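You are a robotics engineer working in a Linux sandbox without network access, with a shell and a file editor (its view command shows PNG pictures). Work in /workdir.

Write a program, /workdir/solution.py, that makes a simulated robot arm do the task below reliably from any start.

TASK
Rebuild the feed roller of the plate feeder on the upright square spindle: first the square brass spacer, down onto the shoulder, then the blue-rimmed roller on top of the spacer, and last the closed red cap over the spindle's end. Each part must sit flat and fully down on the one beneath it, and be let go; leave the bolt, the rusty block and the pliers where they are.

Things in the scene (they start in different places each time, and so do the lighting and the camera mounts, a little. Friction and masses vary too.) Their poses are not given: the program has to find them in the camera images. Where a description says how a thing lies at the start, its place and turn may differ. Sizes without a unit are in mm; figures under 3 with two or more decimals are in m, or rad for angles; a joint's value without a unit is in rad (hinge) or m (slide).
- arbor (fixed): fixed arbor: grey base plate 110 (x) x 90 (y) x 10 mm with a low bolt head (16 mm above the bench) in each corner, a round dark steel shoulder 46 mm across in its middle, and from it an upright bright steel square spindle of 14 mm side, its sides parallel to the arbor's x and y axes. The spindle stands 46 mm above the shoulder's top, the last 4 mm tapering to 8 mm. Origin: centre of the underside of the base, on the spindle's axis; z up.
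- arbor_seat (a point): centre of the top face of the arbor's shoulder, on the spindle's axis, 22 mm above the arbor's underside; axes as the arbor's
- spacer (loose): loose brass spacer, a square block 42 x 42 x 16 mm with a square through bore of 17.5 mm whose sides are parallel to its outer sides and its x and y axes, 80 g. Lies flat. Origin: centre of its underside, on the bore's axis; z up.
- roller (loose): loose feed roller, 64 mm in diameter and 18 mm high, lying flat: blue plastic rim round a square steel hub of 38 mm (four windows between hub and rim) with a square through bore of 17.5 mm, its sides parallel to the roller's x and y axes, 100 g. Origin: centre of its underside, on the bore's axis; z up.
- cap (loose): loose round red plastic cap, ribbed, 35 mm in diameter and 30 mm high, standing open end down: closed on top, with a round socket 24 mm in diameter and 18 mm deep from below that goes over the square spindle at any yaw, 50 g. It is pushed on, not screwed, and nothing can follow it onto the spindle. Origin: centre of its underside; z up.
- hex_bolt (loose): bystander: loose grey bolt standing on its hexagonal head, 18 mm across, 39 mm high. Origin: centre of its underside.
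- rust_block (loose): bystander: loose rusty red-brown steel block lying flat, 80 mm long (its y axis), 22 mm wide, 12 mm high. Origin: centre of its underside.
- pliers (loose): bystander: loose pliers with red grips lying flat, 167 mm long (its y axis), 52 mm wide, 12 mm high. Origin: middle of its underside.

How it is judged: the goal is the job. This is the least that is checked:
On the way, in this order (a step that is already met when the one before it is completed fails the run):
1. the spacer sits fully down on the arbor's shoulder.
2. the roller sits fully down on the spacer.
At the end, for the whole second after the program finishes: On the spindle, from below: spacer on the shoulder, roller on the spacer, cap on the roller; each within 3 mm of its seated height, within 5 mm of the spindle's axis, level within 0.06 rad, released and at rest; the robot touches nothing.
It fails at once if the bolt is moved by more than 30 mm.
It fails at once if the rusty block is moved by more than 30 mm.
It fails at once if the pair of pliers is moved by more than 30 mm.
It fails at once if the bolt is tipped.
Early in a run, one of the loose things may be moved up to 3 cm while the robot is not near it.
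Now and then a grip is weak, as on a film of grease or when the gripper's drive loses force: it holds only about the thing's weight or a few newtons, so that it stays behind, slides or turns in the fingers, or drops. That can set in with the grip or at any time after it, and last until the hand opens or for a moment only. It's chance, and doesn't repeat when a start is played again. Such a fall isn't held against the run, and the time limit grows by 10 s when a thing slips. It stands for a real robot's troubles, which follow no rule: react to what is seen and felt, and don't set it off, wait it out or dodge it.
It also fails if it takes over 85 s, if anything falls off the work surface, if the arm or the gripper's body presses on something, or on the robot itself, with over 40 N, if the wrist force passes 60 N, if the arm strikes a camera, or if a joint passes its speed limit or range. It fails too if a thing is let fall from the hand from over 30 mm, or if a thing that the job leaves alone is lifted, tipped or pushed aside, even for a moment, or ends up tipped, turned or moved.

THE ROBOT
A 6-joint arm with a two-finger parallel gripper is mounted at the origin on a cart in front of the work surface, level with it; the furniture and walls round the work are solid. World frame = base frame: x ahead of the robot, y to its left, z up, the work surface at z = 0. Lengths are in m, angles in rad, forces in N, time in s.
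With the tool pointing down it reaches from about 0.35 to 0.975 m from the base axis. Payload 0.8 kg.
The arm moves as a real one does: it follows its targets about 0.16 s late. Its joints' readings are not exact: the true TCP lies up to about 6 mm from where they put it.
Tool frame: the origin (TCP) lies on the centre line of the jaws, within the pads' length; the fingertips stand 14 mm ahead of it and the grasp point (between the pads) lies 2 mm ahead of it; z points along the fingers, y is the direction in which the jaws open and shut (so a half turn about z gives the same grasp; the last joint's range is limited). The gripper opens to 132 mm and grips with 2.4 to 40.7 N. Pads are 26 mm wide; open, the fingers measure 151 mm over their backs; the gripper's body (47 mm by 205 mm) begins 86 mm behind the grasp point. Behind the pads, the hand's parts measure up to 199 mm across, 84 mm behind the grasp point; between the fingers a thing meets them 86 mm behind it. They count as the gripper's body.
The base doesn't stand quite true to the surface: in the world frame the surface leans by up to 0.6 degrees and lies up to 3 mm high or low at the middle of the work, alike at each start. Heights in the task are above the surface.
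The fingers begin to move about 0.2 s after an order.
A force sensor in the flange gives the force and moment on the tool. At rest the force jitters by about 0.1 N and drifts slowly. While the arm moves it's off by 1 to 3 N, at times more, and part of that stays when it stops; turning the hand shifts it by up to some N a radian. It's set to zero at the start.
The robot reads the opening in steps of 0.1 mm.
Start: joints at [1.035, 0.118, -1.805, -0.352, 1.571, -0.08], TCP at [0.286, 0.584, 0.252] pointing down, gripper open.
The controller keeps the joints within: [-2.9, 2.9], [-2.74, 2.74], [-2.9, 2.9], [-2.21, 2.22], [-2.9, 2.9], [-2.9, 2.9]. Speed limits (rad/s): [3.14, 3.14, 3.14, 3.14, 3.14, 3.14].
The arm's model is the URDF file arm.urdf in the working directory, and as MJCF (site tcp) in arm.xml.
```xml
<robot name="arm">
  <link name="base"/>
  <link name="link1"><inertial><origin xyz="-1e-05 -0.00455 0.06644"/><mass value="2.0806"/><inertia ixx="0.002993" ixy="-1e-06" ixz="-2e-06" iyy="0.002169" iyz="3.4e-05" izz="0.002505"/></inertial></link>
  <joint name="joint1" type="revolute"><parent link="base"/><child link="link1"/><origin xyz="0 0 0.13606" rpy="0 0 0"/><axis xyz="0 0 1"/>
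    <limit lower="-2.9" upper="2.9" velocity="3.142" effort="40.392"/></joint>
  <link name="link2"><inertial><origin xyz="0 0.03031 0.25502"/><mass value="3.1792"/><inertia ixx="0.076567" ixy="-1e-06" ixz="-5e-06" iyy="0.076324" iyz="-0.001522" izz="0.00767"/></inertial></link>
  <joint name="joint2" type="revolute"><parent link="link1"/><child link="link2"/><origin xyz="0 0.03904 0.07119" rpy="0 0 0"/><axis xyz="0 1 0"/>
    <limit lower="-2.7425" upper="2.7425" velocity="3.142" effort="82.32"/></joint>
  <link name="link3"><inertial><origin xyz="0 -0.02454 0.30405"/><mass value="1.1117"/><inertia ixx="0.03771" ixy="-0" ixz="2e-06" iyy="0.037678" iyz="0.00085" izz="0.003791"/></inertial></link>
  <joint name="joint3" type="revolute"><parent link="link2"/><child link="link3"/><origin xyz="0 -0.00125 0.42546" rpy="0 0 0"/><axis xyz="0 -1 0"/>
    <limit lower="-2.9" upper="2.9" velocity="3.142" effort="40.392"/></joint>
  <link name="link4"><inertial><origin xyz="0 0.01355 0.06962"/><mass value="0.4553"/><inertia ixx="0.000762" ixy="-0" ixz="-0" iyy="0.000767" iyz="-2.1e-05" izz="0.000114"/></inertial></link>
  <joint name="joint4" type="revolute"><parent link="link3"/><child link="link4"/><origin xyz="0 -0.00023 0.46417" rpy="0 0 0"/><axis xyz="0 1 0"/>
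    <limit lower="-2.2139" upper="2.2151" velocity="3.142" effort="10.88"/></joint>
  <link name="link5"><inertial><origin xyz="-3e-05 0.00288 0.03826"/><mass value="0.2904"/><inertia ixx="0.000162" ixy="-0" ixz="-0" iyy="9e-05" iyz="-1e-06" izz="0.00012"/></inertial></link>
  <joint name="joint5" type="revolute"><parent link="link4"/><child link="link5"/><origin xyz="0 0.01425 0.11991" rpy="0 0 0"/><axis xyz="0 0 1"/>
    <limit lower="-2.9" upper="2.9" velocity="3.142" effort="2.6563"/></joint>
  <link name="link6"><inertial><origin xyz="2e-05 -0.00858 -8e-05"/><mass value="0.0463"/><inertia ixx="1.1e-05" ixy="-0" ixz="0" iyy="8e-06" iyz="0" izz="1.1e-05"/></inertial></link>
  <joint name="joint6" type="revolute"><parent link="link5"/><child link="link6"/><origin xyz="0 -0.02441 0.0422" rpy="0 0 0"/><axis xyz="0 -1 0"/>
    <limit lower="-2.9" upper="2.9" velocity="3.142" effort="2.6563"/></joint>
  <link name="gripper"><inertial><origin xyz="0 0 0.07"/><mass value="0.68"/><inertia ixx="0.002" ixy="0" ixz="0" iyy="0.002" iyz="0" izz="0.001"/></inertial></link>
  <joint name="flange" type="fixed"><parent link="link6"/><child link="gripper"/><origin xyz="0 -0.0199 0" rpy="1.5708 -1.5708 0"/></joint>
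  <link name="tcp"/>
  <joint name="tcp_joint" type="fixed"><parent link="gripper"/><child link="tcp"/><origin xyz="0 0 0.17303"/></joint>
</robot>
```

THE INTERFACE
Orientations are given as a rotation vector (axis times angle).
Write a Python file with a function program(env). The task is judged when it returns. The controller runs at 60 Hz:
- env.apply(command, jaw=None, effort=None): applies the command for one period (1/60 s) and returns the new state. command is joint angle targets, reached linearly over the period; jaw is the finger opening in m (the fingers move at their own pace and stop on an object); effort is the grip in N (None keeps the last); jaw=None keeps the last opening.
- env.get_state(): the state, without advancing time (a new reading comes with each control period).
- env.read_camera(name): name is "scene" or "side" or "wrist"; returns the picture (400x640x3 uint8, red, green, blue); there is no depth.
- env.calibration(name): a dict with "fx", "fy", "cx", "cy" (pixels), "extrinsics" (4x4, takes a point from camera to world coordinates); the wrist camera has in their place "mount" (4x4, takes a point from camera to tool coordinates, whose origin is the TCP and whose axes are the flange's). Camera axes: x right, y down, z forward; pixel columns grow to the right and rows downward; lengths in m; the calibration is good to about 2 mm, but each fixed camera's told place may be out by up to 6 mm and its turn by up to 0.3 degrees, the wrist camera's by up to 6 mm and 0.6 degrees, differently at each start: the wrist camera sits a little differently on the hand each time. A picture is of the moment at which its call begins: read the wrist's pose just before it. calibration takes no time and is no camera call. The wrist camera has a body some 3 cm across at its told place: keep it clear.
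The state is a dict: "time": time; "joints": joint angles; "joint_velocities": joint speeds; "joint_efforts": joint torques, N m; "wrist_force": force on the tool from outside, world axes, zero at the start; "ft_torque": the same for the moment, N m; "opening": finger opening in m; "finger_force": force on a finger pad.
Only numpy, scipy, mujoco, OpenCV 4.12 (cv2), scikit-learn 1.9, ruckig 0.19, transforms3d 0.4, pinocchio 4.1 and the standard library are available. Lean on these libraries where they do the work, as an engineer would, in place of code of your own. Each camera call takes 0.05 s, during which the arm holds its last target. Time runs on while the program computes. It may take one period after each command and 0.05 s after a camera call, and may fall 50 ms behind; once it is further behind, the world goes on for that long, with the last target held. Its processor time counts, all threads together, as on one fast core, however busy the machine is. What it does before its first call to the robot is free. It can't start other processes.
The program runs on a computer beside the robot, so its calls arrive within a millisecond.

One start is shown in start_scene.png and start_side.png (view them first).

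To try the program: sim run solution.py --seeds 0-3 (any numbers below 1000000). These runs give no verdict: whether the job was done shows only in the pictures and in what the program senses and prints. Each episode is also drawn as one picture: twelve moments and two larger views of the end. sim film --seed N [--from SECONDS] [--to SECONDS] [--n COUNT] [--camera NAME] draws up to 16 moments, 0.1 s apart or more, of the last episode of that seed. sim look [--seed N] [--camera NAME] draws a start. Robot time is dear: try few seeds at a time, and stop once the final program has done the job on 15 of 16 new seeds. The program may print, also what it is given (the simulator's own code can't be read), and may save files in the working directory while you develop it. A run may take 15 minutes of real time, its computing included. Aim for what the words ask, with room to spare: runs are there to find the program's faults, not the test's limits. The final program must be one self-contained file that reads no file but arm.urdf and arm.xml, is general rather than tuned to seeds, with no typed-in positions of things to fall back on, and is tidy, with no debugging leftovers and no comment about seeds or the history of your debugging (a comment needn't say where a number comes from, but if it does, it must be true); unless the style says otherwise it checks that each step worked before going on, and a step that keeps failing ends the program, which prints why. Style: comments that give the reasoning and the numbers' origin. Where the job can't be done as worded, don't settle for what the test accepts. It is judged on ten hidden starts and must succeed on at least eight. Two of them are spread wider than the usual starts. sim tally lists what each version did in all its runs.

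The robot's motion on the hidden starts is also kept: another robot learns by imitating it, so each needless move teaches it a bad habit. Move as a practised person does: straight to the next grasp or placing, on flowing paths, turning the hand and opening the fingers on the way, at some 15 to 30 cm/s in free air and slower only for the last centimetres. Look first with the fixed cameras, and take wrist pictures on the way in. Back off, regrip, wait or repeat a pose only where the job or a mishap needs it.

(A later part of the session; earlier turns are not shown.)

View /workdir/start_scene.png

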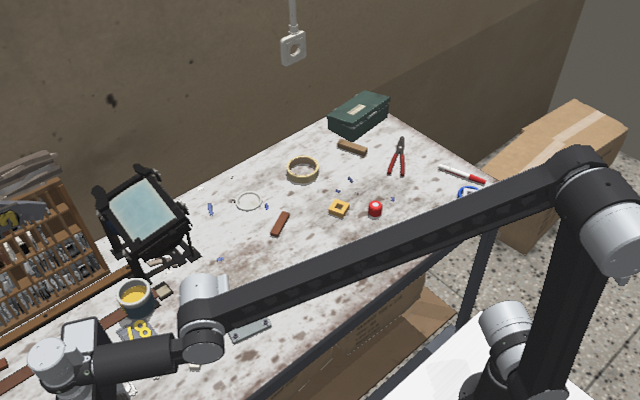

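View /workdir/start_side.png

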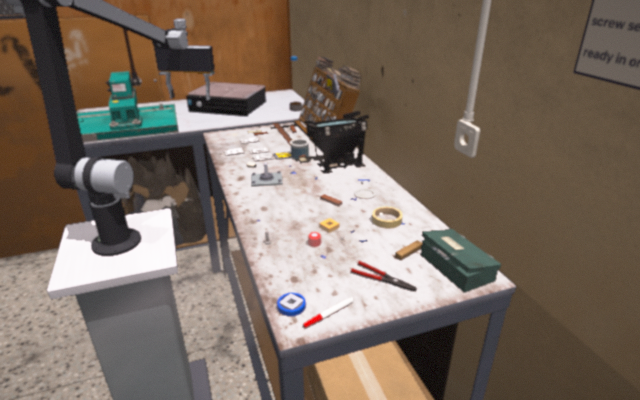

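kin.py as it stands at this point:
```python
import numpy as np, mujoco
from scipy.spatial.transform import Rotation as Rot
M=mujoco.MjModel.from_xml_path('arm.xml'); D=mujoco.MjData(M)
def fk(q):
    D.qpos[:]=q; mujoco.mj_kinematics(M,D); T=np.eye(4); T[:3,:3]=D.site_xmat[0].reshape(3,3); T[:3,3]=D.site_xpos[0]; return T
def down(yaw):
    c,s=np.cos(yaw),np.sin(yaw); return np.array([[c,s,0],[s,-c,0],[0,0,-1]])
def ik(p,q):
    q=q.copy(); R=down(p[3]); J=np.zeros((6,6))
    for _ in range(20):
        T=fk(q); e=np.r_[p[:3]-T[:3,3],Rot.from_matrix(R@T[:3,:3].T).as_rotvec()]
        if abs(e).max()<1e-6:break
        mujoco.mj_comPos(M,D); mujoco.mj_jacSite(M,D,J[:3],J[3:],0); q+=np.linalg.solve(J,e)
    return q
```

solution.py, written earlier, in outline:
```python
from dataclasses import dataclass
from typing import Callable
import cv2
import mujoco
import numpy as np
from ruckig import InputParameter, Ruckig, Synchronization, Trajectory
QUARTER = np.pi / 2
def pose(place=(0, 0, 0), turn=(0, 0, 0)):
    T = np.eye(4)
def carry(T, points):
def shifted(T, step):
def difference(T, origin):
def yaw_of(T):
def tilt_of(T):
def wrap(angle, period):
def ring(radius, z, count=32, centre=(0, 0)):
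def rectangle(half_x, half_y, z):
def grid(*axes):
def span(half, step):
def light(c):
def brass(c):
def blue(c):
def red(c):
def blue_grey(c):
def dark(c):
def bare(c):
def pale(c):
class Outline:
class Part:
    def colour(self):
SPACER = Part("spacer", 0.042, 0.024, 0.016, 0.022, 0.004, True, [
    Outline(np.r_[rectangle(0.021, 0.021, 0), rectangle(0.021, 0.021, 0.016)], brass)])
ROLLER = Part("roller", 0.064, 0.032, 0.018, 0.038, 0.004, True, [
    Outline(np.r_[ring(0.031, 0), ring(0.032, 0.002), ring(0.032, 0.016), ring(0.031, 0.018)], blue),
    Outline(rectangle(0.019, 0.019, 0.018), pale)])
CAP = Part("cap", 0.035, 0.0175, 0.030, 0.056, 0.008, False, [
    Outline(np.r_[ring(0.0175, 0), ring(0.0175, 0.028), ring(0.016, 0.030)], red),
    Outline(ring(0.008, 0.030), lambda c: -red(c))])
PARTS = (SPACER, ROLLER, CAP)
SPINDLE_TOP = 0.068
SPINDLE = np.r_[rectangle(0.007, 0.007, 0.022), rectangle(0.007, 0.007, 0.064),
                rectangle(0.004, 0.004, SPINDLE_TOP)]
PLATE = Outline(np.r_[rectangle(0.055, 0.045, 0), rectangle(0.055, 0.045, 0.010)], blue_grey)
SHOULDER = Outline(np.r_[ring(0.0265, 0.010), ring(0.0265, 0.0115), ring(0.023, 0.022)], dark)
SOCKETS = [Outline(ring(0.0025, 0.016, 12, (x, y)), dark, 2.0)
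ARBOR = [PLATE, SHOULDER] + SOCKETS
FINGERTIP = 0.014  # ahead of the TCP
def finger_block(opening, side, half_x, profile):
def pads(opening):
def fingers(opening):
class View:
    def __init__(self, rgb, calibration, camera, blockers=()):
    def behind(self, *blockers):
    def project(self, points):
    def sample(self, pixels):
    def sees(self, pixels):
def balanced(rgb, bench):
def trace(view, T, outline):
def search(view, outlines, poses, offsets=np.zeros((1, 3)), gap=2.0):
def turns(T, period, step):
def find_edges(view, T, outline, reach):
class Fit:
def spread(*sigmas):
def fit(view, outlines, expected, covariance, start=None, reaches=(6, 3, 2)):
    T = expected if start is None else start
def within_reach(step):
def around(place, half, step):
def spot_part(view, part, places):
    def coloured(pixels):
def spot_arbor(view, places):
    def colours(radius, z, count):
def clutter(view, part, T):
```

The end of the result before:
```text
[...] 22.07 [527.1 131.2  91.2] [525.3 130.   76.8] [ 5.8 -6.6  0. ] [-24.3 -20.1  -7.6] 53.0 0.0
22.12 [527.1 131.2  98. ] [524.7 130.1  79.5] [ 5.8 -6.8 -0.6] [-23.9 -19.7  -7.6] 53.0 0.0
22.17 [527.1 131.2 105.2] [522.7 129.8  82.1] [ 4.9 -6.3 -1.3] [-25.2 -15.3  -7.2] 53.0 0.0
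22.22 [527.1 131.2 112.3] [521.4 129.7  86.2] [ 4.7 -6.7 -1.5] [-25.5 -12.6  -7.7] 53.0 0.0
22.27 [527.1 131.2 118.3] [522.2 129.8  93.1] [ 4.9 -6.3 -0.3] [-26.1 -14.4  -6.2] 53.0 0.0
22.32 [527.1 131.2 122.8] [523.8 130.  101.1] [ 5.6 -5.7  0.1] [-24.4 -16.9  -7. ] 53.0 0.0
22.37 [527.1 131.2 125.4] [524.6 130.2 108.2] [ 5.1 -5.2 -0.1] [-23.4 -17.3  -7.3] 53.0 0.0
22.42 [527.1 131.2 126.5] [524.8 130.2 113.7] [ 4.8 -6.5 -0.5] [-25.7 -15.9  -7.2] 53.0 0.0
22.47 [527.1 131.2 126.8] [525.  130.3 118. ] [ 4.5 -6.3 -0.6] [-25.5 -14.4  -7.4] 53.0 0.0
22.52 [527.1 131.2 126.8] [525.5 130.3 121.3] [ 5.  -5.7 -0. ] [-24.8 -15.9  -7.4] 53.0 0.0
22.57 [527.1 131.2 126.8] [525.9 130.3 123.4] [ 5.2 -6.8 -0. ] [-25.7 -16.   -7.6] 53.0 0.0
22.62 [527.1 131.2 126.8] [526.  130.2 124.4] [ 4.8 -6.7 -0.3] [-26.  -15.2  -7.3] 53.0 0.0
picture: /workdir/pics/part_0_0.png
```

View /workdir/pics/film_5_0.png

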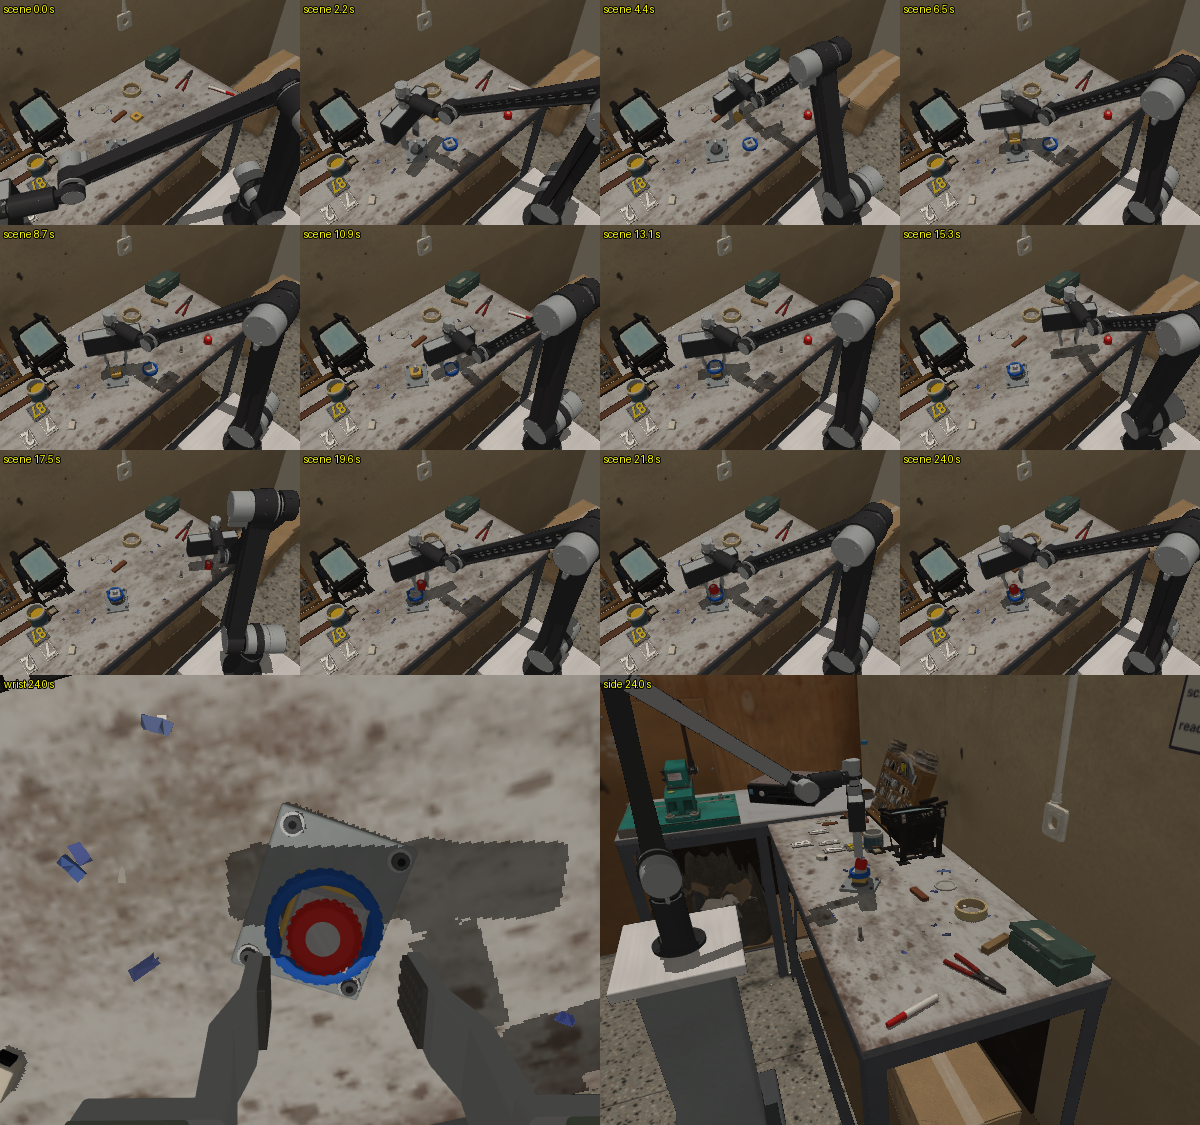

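```bash
cd /workdir; python - <<'E'
import cv2,pickle,numpy as np
im=cv2.imread('pics/film_5_0.png')
r=pickle.load(open('data/r7988.pkl','rb'))
a=[cv2.resize(im[830:910,820:900],(640,640),interpolation=cv2.INTER_CUBIC)]
for i in (24,26): a.append(cv2.resize(r['pics'][i][2][170:370,240:440,::-1],(640,640),interpolation=cv2.INTER_CUBIC))
b=[cv2.resize(r['pics'][i][2][135:205,252:322,::-1],(640,640),interpolation=cv2.INTER_CUBIC) for i in (9,17,25)]
cv2.imwrite('m1.png',np.vstack([np.clip(np.hstack(a)*1.8,0,255),np.hstack(b)]).astype('u1'))
E
```

View /workdir/m1.png

View /workdir/pics/part_0_0.png

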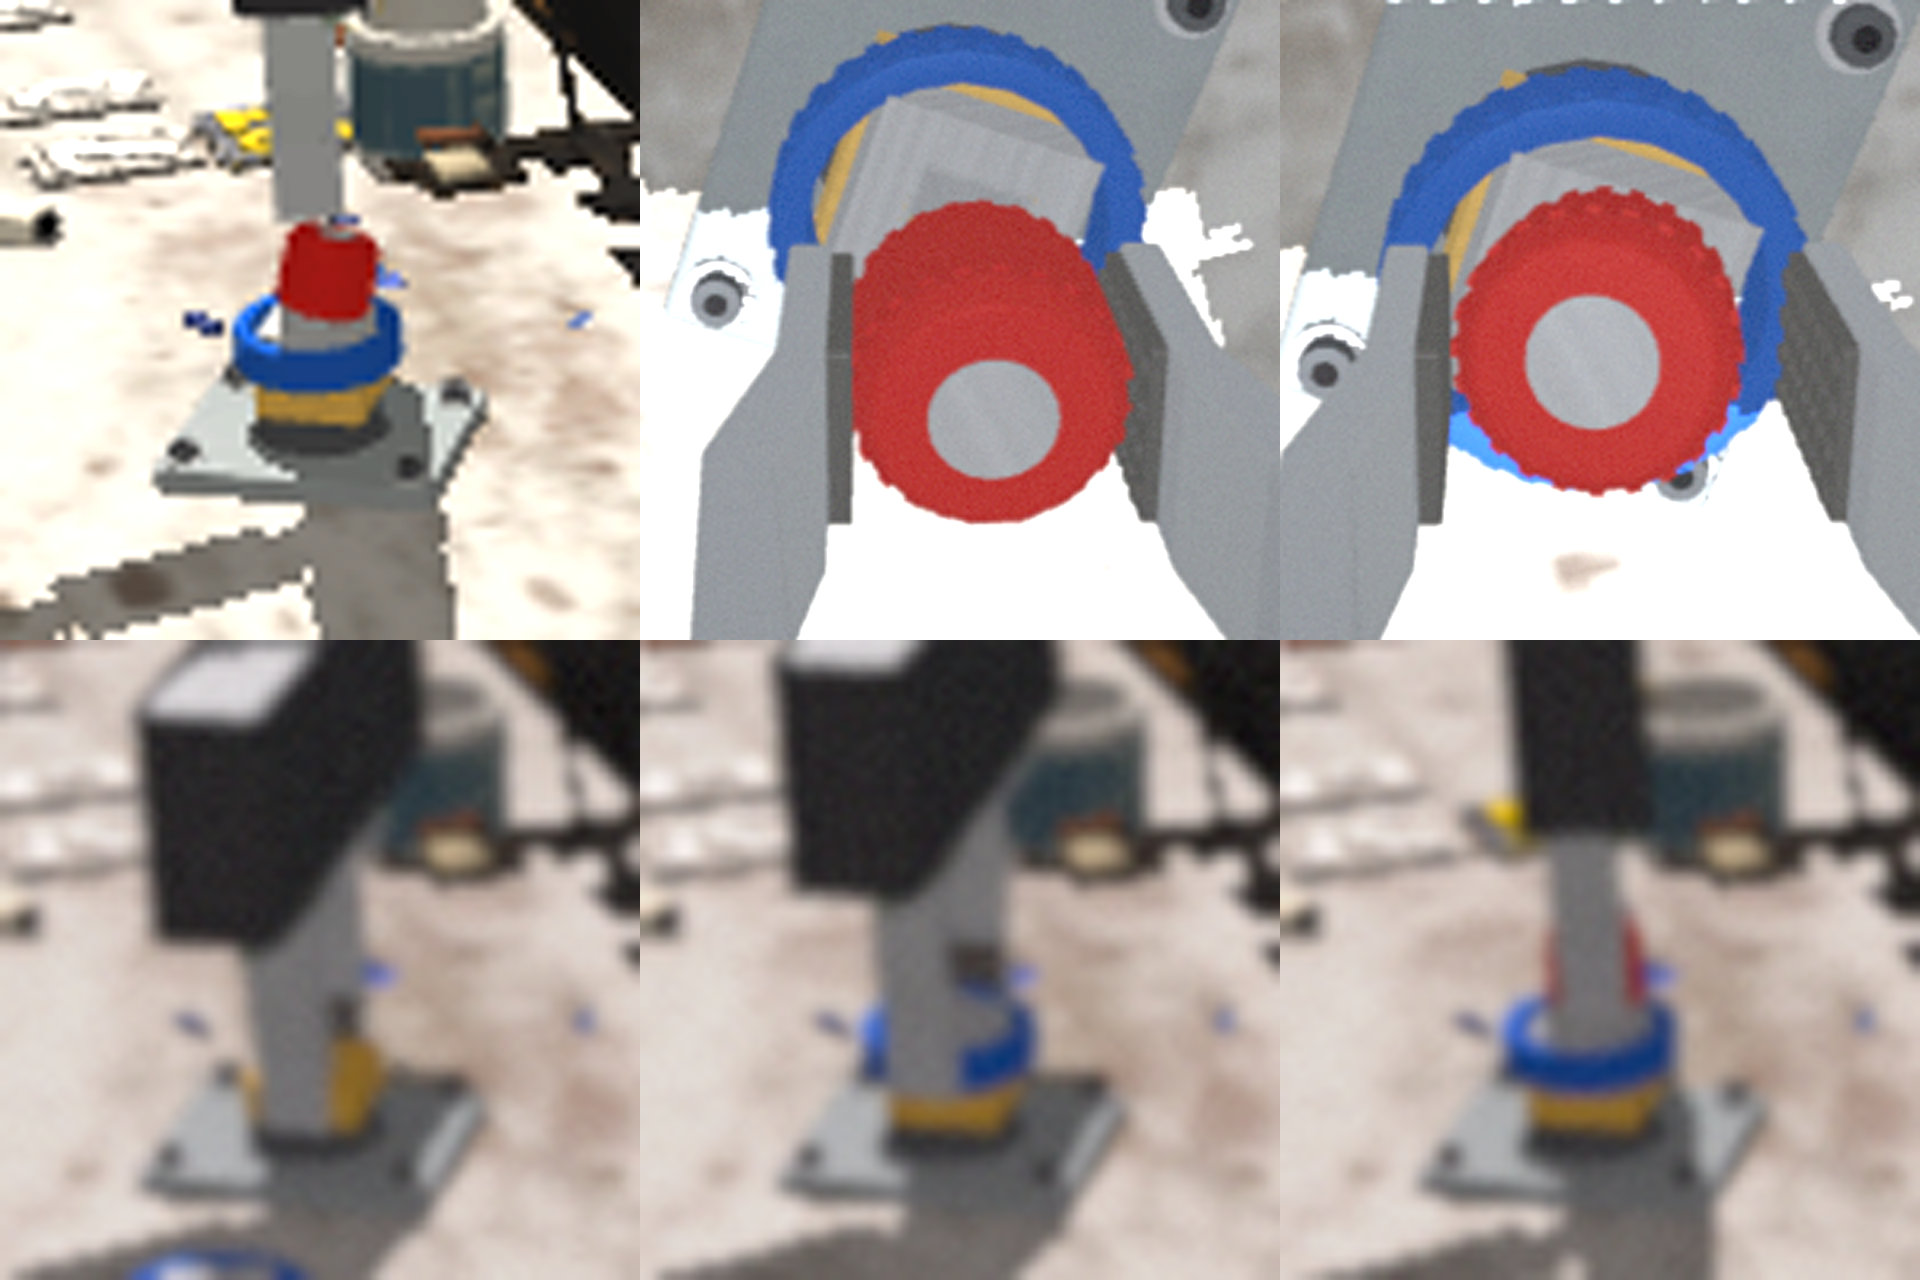

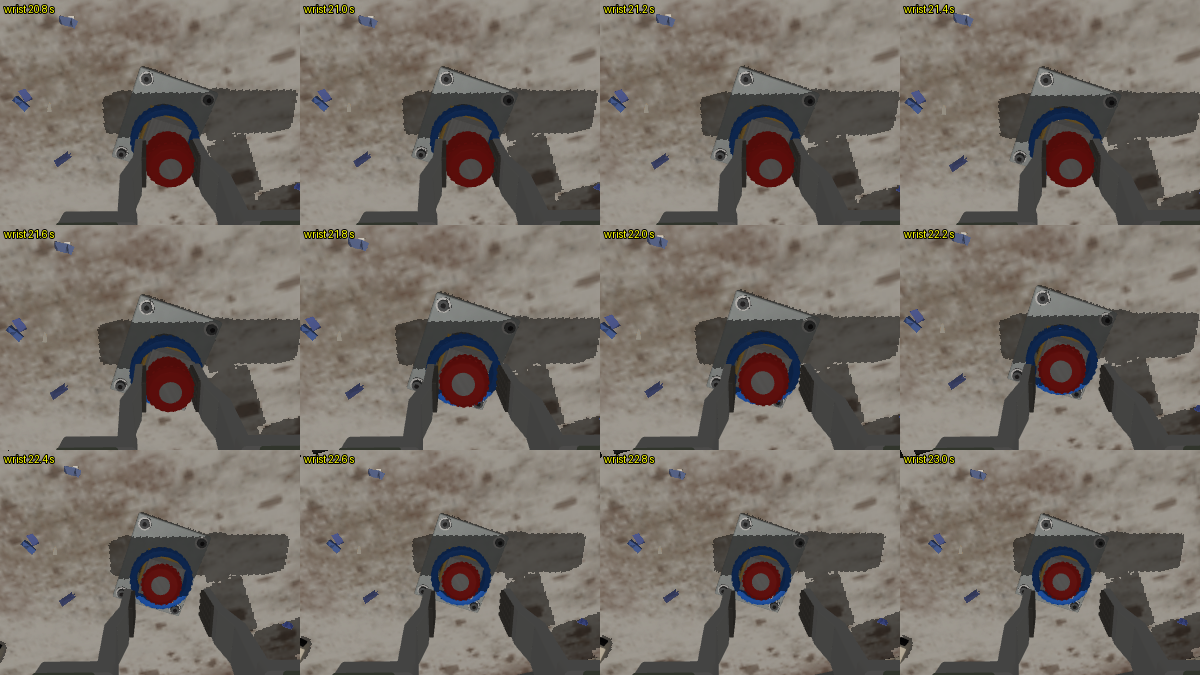

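```bash
cd /workdir; cat > t3.py <<'E'
import pickle
from solution import *
from kin import fk
np.set_printoptions(precision=1,suppress=True,linewidth=220)
r=pickle.load(open('data/r7988.pkl','rb'))
hand=[f for f in r['fits'] if f['who']=='fit_hand'][-1]['pose'];cal=r['cal_wrist'];M=np.linalg.inv(hand)@cal['mount']
A=[f for f in r['fits'] if f['who']=='fit_arbor'][-1]['pose']
ims=[]
for i in (21,24,26):
    n,st,im=r['pics'][i];tool=fk(st['joints']);v=View(balanced(im,im[::12,::12]),cal,tool@M)
    T=pose([.3915,-.2886,-.005]) if i==21 else pose(tool[:3,3]-[0,0,.022])
    P=[shifted(T,np.r_[0,0,0,a,b,0]) for a in span(.3,.1) for b in span(.4,.1)]
    S=search(v,CAP.outlines,P,grid(span(.008,.001),span(.008,.001),span(.008,.004)))
    f=fit(v,CAP.outlines,S,spread(.01,.01,.01,.3,.3,.01));print(i,tool[:3,3]*1e3,tool[:2,2]*1e3,'cap',f.pose[:3,3]*1e3,f.pose[:2,2]*1e3,f.agreement)
    if i>21:
        g=fit(v.behind(carry(f.pose,CAP.outlines[0].corners),*[carry(tool,h) for h in fingers(st['opening'])]),ARBOR,A,spread(.01,.01,.01,.01,.01,.01),reaches=(10,6,3,2));print(' arbor',g.pose[:3,3]*1e3,g.pose[:2,2]*1e3,g.agreement)
        g=fit(v.behind(carry(f.pose,CAP.outlines[0].corners),*[carry(tool,h) for h in fingers(st['opening'])]),ROLLER.outlines,A@pose((0,0,.038)),spread(.01,.01,.01,.01,.01,.1),reaches=(10,6,3,2));print(' roller',g.pose[:3,3]*1e3,g.pose[:2,2]*1e3,g.agreement)
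    c=v.project(carry(f.pose,np.array([0,0,.015]))).astype(int)-64;z=np.clip(cv2.resize(im[c[1]:c[1]+128,c[0]:c[0]+128],None,fx=5,fy=5,interpolation=cv2.INTER_CUBIC)*1.9,0,255).astype('u1')
    for o in CAP.outlines: cv2.polylines(z,[cv2.convexHull(((v.project(carry(f.pose,o.corners))-c+.5)*5).astype('i4'))],True,(0,255,0))
    ims.append(z)
cal=r['cal_side']
for i in (0,17,25):
    n,st,im=r['pics'][i];tool=fk(st['joints']);v=View(im,cal,cal['extrinsics']);c=v.project(A[:3,3]+[0,0,.04]).astype(int)-32
    z=cv2.resize(im[c[1]:c[1]+64,c[0]:c[0]+64],None,fx=10,fy=10,interpolation=cv2.INTER_CUBIC)
    for P in [carry(A,PLATE.corners),carry(A,SPINDLE)]+[carry(A@pose((0,0,p.seat)),p.outlines[0].corners) for p in PARTS[:i//8]]: cv2.polylines(z,[cv2.convexHull(((v.project(P)-c+.5)*10).astype('i4'))],True,(0,255,0))
    ims.append(z)
cv2.imwrite('m1.png',np.vstack([np.hstack(ims[:3]),np.hstack(ims[3:])])[...,::-1])
for q,j,s in r['log']:
    if 21.35<s['time']<22: print('%.2f'%s['time'],(s['joints']-q)*1e3,s['wrist_force'],s['ft_torque']*100,'%.1f'%(s['opening']*1e3))
E
python t3.py
```

View /workdir/m1.png

```text
21 [ 393.3 -296.2   70. ] [  5.9 -11.3] cap [ 391.6 -288.7   -5.5] [  9.  -14.7] 0.7792207792207793
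24 [527.  132.2 103.7] [ 0.5 -2.2] cap [525.6 132.1  80. ] [-11.8  -2.4] 0.6407766990291263
 arbor [526.3 131.4  -3.3] [-19.8 -10.5] 0.7666666666666667
 roller [528.1 132.   39.2] [-3.5 -8.1] 0.6463414634146342
26 [526.5 129.7  75. ] [-2.  -3.5] cap [528.9 130.1  58.7] [267.8  70.2] 0.5865384615384616
 arbor [526.3 131.2  -3.1] [-12.2  -6.6] 0.7814207650273224
 roller [528.  131.7  37.5] [ -4.4 -12. ] 0.7808219178082192
21.37 [-0.1 -8.   2.2 10.5  0.1  0.1] [ 5.  -6.4 -0.4] [-24.5 -15.8  -6.6] 35.0
21.38 [-0.1 -8.   2.1 10.4  0.1  0.1] [ 4.9 -6.3 -0.8] [-24.5 -15.5  -7.2] 35.0
21.40 [-0.1 -8.   2.1 10.2  0.1  0.1] [ 4.8 -6.1  0.5] [-24.8  -6.9  -7.6] 35.0
21.42 [-0.1 -8.1  2.2  9.8  0.   0.1] [ 4.4 -6.2  1.3] [-27.2  -2.3  -7.2] 35.0
21.43 [-0.1 -8.4  2.5  9.4 -0.1  0.1] [ 4.3 -6.5  1.1] [-25.5  -1.2  -7.2] 35.0
21.45 [-0.1 -8.6  3.   8.7 -0.2  0.1] [ 4.3 -6.6  1.8] [-27.3   4.7  -6.9] 35.0
21.47 [-0.1 -8.8  3.6  9.  -0.3  0.1] [ 3.  -6.8  3. ] [-32.1  28.9  -6.9] 35.0
21.48 [-0.1 -9.   4.   9.  -0.3  0.2] [ 2.1 -6.8  4.5] [-35.1  51.1  -6.9] 35.0
21.50 [-0.  -9.2  4.   8.5 -0.4  0.2] [ 1.2 -6.9  5.9] [-37.9  69.4  -7.8] 35.0
21.52 [ 0.1 -9.2  4.1  8.1 -0.7  0.3] [ 0.2 -7.2  7.6] [-40.3  87.5  -8.8] 35.0
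21.53 [ 0.2 -8.5  4.2  7.1 -1.1  0.7] [-0.9 -6.8  8.7] [-44.4 110.4  -8.7] 35.0
21.55 [ 0.3 -7.   3.9  5.  -1.4  1.3] [-1.9 -6.8  9.8] [-47.7 127.9  -8.3] 35.0
21.62 [ 0.2 -4.3  3.3  0.2 -1.5  1.8] [-3.1 -7.5 12.1] [-53.7 165.4  -8.6] 35.0
21.63 [ 0.3 -2.3  2.8 -2.7 -1.7  2.2] [-3.1 -7.8 12.3] [-54.3 170.   -9.8] 35.0
21.65 [ 0.3 -0.2  2.2 -5.6 -1.8  1.9] [-3.1 -7.2 12.6] [-54.1 169.   -8.7] 35.0
21.67 [ 0.3  1.1  1.8 -7.3 -1.8  2.1] [-2.9 -7.5 12.1] [-52.5 165.4  -9.4] 35.0
21.68 [ 0.2  2.4  1.5 -8.8 -1.6  2. ] [-2.9 -7.5 11.8] [-52.6 164.6  -8.6] 35.0
21.70 [  0.2   3.5   1.2 -10.2  -1.5   2.1] [-3.2 -7.7 12. ] [-52.4 165.9  -8.8] 35.0
21.72 [  0.3   5.1   0.8 -13.3  -1.9   1.6] [ 4.1 -6.6  1.6] [-26.4  -5.2  -6.9] 35.7
21.73 [  0.1   7.2   0.6 -14.4  -1.4   1.8] [ 7.3 -5.6  0.7] [-20.1 -35.   -7.1] 37.2
21.75 [ -0.5   7.8   0.3 -10.3   0.9   1.7] [ 5.9 -4.9 -1.7] [-21.3 -17.6  -7.3] 39.5
21.77 [ -1.1   7.5  -1.8 -11.    2.5   1.8] [ 5.2 -5.3 -0.2] [-17.8 -13.   -7.5] 41.9
21.78 [ -1.4   7.   -3.2 -10.7   0.8   1.7] [ 4.6 -5.9  0.3] [-22.1 -10.6  -7.3] 44.7
21.80 [-1.3  7.3 -2.9 -7.7 -3.2  1.8] [ 4.1 -6.6 -0.9] [-27.6  -4.3  -7.5] 47.1
21.87 [ -1.7   6.8  -1.8  -7.1 -10.6   1.8] [ 4.9 -6.9  1. ] [-28.6 -12.4  -8.2] 51.6
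21.88 [-1.8  7.2 -1.3 -7.1 -9.6  1.7] [ 5.2 -6.8  0.9] [-25.8 -17.5  -7.5] 52.0
21.90 [-1.9  8.1 -0.8 -6.8 -8.5  1.7] [ 5.5 -6.4 -0.1] [-24.3 -18.9  -7.5] 52.3
21.92 [-2.   8.8 -1.1 -7.7 -7.2  1.7] [ 5.7 -6.3  0.8] [-24.9 -21.1  -7.5] 52.5
21.93 [-2.1  9.6 -1.9 -8.3 -5.8  1.4] [ 5.5 -6.5  1.1] [-22.8 -18.8  -6.9] 52.6
21.95 [-2.2 10.8 -2.9 -8.3 -4.6  1.4] [ 4.9 -6.4 -0.4] [-24.6 -14.   -7.6] 52.7
21.97 [-2.1 12.5 -3.9 -9.5 -4.   1.2] [ 4.5 -6.3 -0.6] [-24.2 -12.8  -7.1] 52.9
21.98 [ -2.   14.6  -4.9 -11.1  -3.5   1.2] [ 4.5 -6.5 -0.8] [-24.3 -13.5  -7. ] 52.9
```

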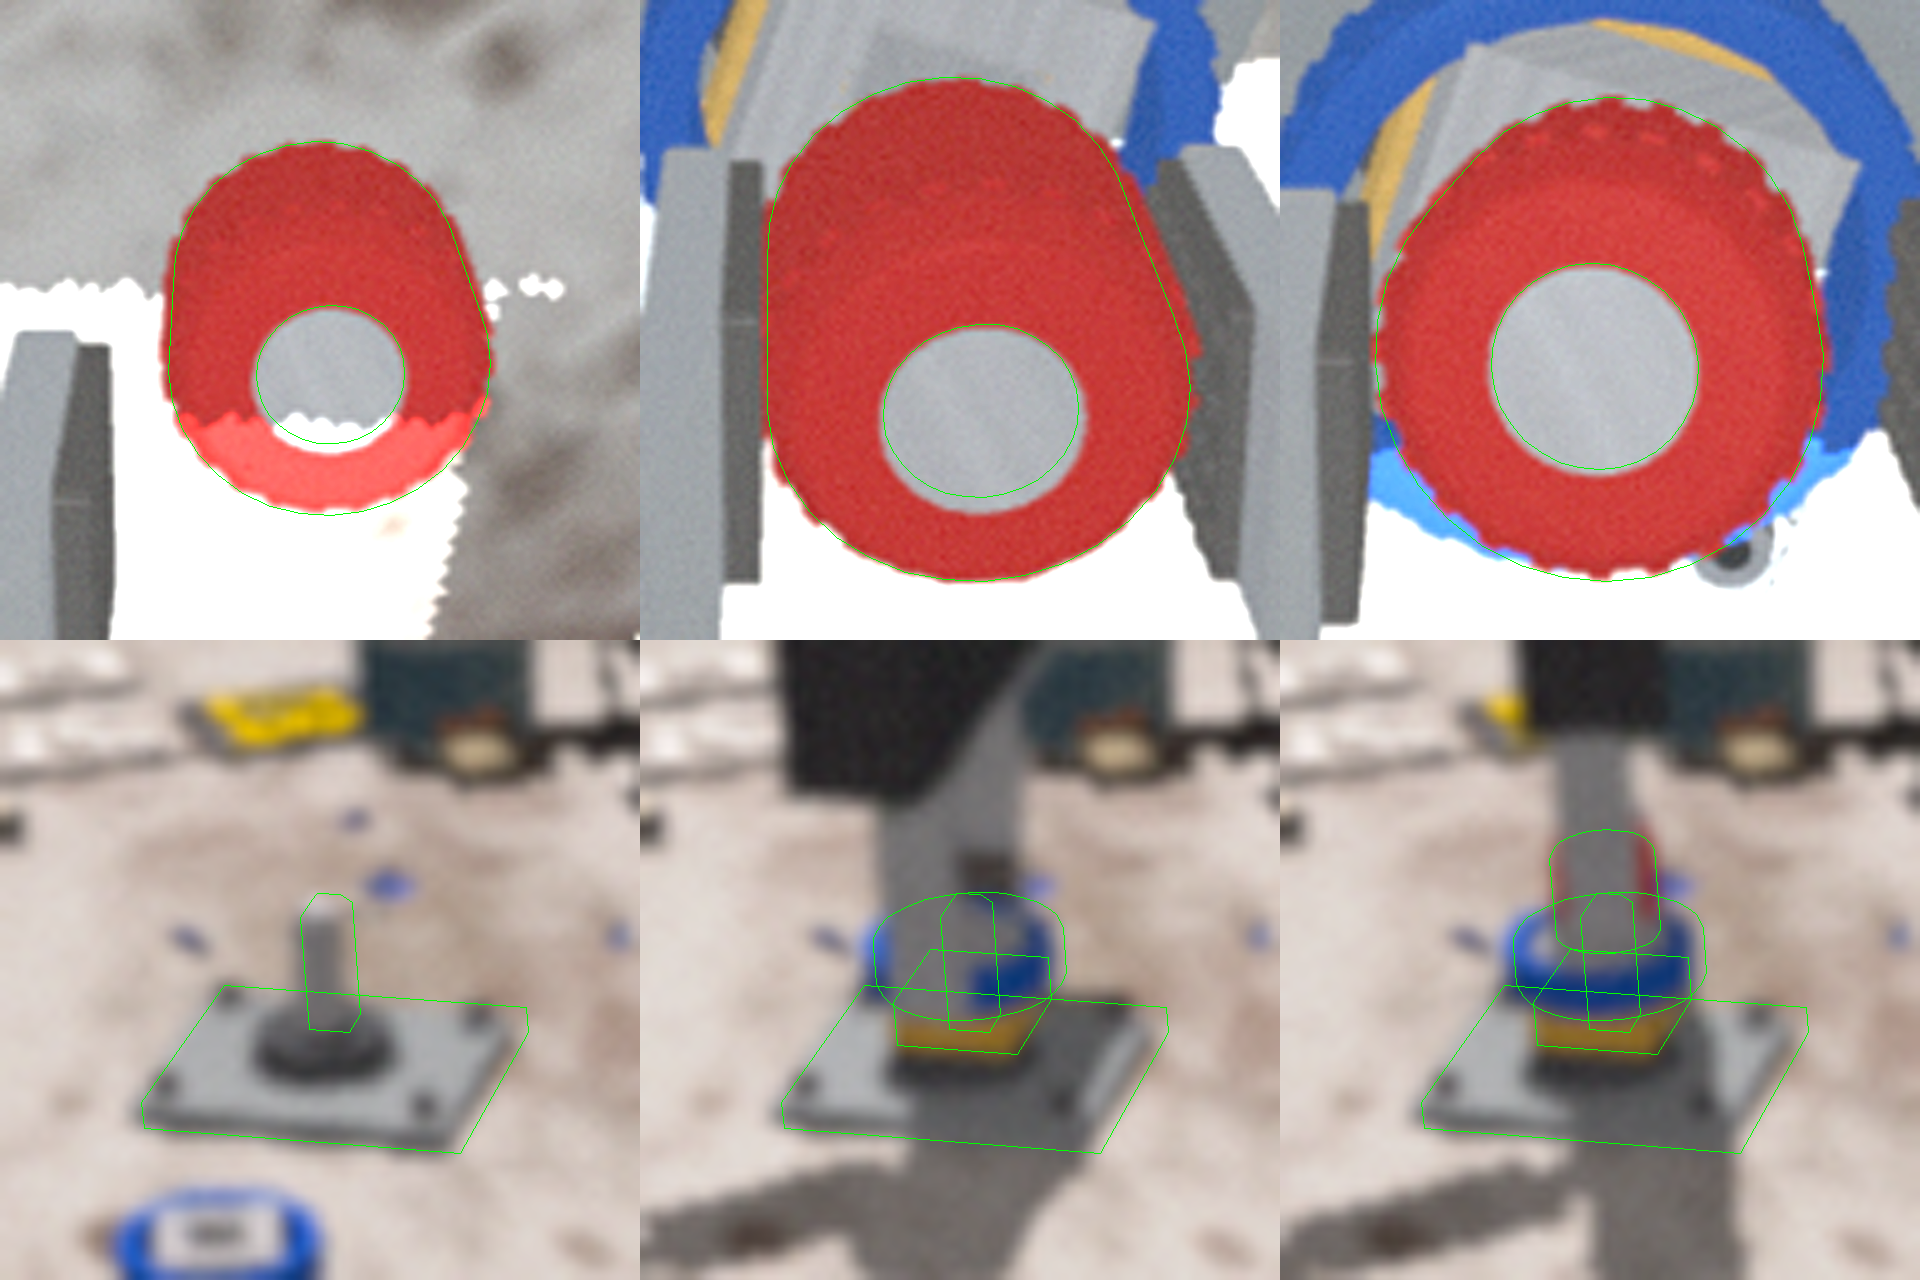

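```bash
cd /workdir; export OMP_NUM_THREADS=1 OPENBLAS_NUM_THREADS=1; cat > t4.py <<'E'
import pickle
from solution import *
from kin import fk
np.set_printoptions(precision=1,suppress=True,linewidth=220)
r=pickle.load(open('data/r7988.pkl','rb'));d=pickle.load(open('data/p1.pkl','rb'))
hand=[f for f in r['fits'] if f['who']=='fit_hand'][-1]['pose'];cal=r['cal_wrist'];M=np.linalg.inv(hand)@cal['mount']
A=[f for f in r['fits'] if f['who']=='fit_arbor'][-1]['pose']
def V(src,i,fing=True):
    n,st,im=src['pics'][i];tool=fk(st['joints']);return View(balanced(im,im[::12,::12]),cal,tool@M,[carry(tool,h) for h in fingers(st['opening'])] if fing else []),tool
def pr(tag,f): print(tag,f.pose[:3,3]*1e3,f.pose[:2,2]*1e3,'%.2f'%f.agreement,end=' | ')
if __name__=='__main__':
  for src,i in [(d,k) for k in range(1,11)]+[(r,k) for k in(2,3,4,10,11,12,14)]:
    v,tool=V(src,i);print(i,tool[:3,3]*1e3,end=' ');w=v.behind(carry(A,SPINDLE))
    sp=src is r and i>=10
    if sp: w=w.behind(carry(A@pose((0,0,.022)),SPACER.outlines[0].corners))
    c=spread(.01,.01,.01,.01,.01,.05);g=fit(w,ARBOR,A,c,reaches=(10,6,3,2));pr('all',g)
    pr('plate',fit(w,[PLATE],g.pose,c,reaches=(2,2)));pr('sock',fit(w,SOCKETS,g.pose,c,reaches=(2,2)))
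    if sp: pr('spacer',fit(v.behind(carry(A,SPINDLE)) if i>10 else V(src,i,0)[0],SPACER.outlines,g.pose@pose((0,0,.022)),c,reaches=(8,4,2,2)))
    if src is d and i in(1,7,8,9): pr('loose',sight_part(v,SPACER,np.array([.611,-.053,0]),.01,.01))
    print()
E
python t4.py
```

```text
1 [524.9 135.2 179.9] all [525.5 131.1  -4.2] [ -8.3 -14.5] 0.98 | plate [525.7 131.   -3.8] [ -3.6 -22.2] 0.99 | sock [524.5 130.8  -7.3] [ -6.  -17.3] 0.98 | loose [620.4 -40.2  -4.1] [-0.4 -4.1] 1.00 | 
2 [525.1 135.  110.2] all [525.8 130.7  -3.7] [ -6.1 -17.6] 0.96 | plate [525.9 130.6  -3.6] [ -0.6 -23.9] 0.99 | sock [524.7 130.4  -5.9] [ -3.1 -18.2] 1.00 | 
3 [525.1 134.7 110. ] all [526.8 129.4  -3.8] [ 0.3 -9.9] 0.97 | plate [526.7 129.5  -3.7] [ 1.6 -5.2] 1.00 | sock [527.2 128.1  -6.3] [-5.5 -5.9] 1.00 | 
4 [525.1 134.7 110. ] all [525.7 130.1  -4. ] [-10.1 -14. ] 0.99 | plate [525.7 130.2  -3.6] [-12.3 -21. ] 1.00 | sock [524.9 129.6  -6. ] [ -5.9 -15.5] 1.00 | 
5 [525.1 134.8 110. ] all [527.1 131.6  -3.1] [-11.1   0.1] 0.94 | plate [527.1 131.5  -3.1] [-9.8 -5.9] 0.99 | sock [526.4 133.   -6.4] [-1.  -3.8] 1.00 | 
6 [542.3  86.7 100.7] all [526.3 132.   -3.4] [-10.8  -1.8] 0.96 | plate [526.4 131.7  -3. ] [-12.6  -1.7] 1.00 | sock [525.3 133.6  -6.1] [-0.3 -2.8] 1.00 | 
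7 [604.8 -50.   99.9] all [524.9 132.8  -3.4] [-4.7 -3.1] 0.95 | plate [525.1 132.3  -2.9] [-7.8 -1. ] 0.92 | sock [523.  134.9  -5.7] [ 3.9 -5.8] 1.00 | loose [621.  -39.6  -1.6] [ 2.  -0.6] 1.00 | 
8 [605.1 -50.1  50.1] all [524.5 133.5  -4.1] [-8.7  1.9] 0.86 | plate [524.9 132.2  -2.9] [-8.1  2.8] 0.92 | sock [523.1 134.9  -5.8] [-9.7  1.4] 0.86 | loose [621.1 -39.9  -1.5] [ 0.3 -3.3] 1.00 | 
9 [561.9 -33.4  56.5] all [525.6 132.3  -3.4] [-10.4   3.3] 0.96 | plate [525.5 131.8  -2.9] [-5.5  1.4] 0.94 | sock [524.5 133.9  -5.3] [-9.9  2.9] 1.00 | loose [621.4 -40.   -1. ] [2.4 0.1] 1.00 | 
10 [455.1  15.4  80. ] all [527.1 130.9  -2.6] [1.7 2.8] 0.94 | plate [527.2 130.8  -2.7] [ 8.1 -1.6] 1.00 | sock [526.8 132.4  -4.7] [ 4.6 -1.4] 1.00 | 
2 [432.4 278.3 170.1] all [525.5 127.8  -7.8] [ -3.8 -11.7] 1.00 | plate [525.4 127.8  -8. ] [ -7.6 -10.6] 0.99 | sock [525.7 126.8  -8.6] [ -3.4 -10.9] 1.00 | 
3 [524.3  85.8 128.2] all [526.2 131.1  -3.1] [-13.   -6.1] 0.95 | plate [526.3 131.1  -2.9] [-9.3 -7.7] 0.99 | sock [524.9 131.4  -6.5] [ -8.4 -14.3] 1.00 | 
4 [567.8   2.3 111. ] all [525.5 131.8  -3.2] [-7.2 -1.3] 0.99 | plate [525.7 131.6  -2.7] [-10.9   0. ] 0.98 | sock [523.9 133.4  -5.9] [ 4.3 -6.9] 1.00 | 
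10 [526.6 130.6  37.3] all [526.3 131.2  -3. ] [-6.4 -7.2] 0.91 | plate [526.3 131.2  -3.1] [-3.8 -9. ] 0.98 | sock [524.9 131.6  -5.1] [ -1.2 -10.3] 0.97 | spacer [528.5 131.1  21.7] [-5.4 -8.1] 0.91 | 
11 [518.2 126.6  89.9] all [526.5 131.5  -3. ] [-9.2 -3.1] 0.94 | plate [526.5 131.4  -2.9] [-6.3 -6. ] 1.00 | sock [525.1 132.   -5.8] [-1.3 -8.9] 0.95 | spacer [528.6 131.4  22.4] [-11.2  -3.3] 1.00 | 
12 [488.2  68.7 102.2] all [526.7 131.2  -2.6] [-7.9 -2.1] 0.94 | plate [526.7 131.1  -2.6] [-6.2 -6.4] 0.99 | sock [525.9 132.6  -5.6] [ 4.8 -7.3] 1.00 | spacer [528.7 130.7  23.1] [-7.7 -4.1] 1.00 | 
14 [467.6  37.3  93.4] all [527.  131.5  -2.8] [ 1.8 -0.7] 0.93 | plate [527.1 131.4  -2.9] [ 4.3 -4.8] 0.99 | sock [526.6 133.1  -5.1] [ 6.8 -5.1] 1.00 | spacer [528.6 130.4  23. ] [ 3.2 -4. ] 1.00 |
```

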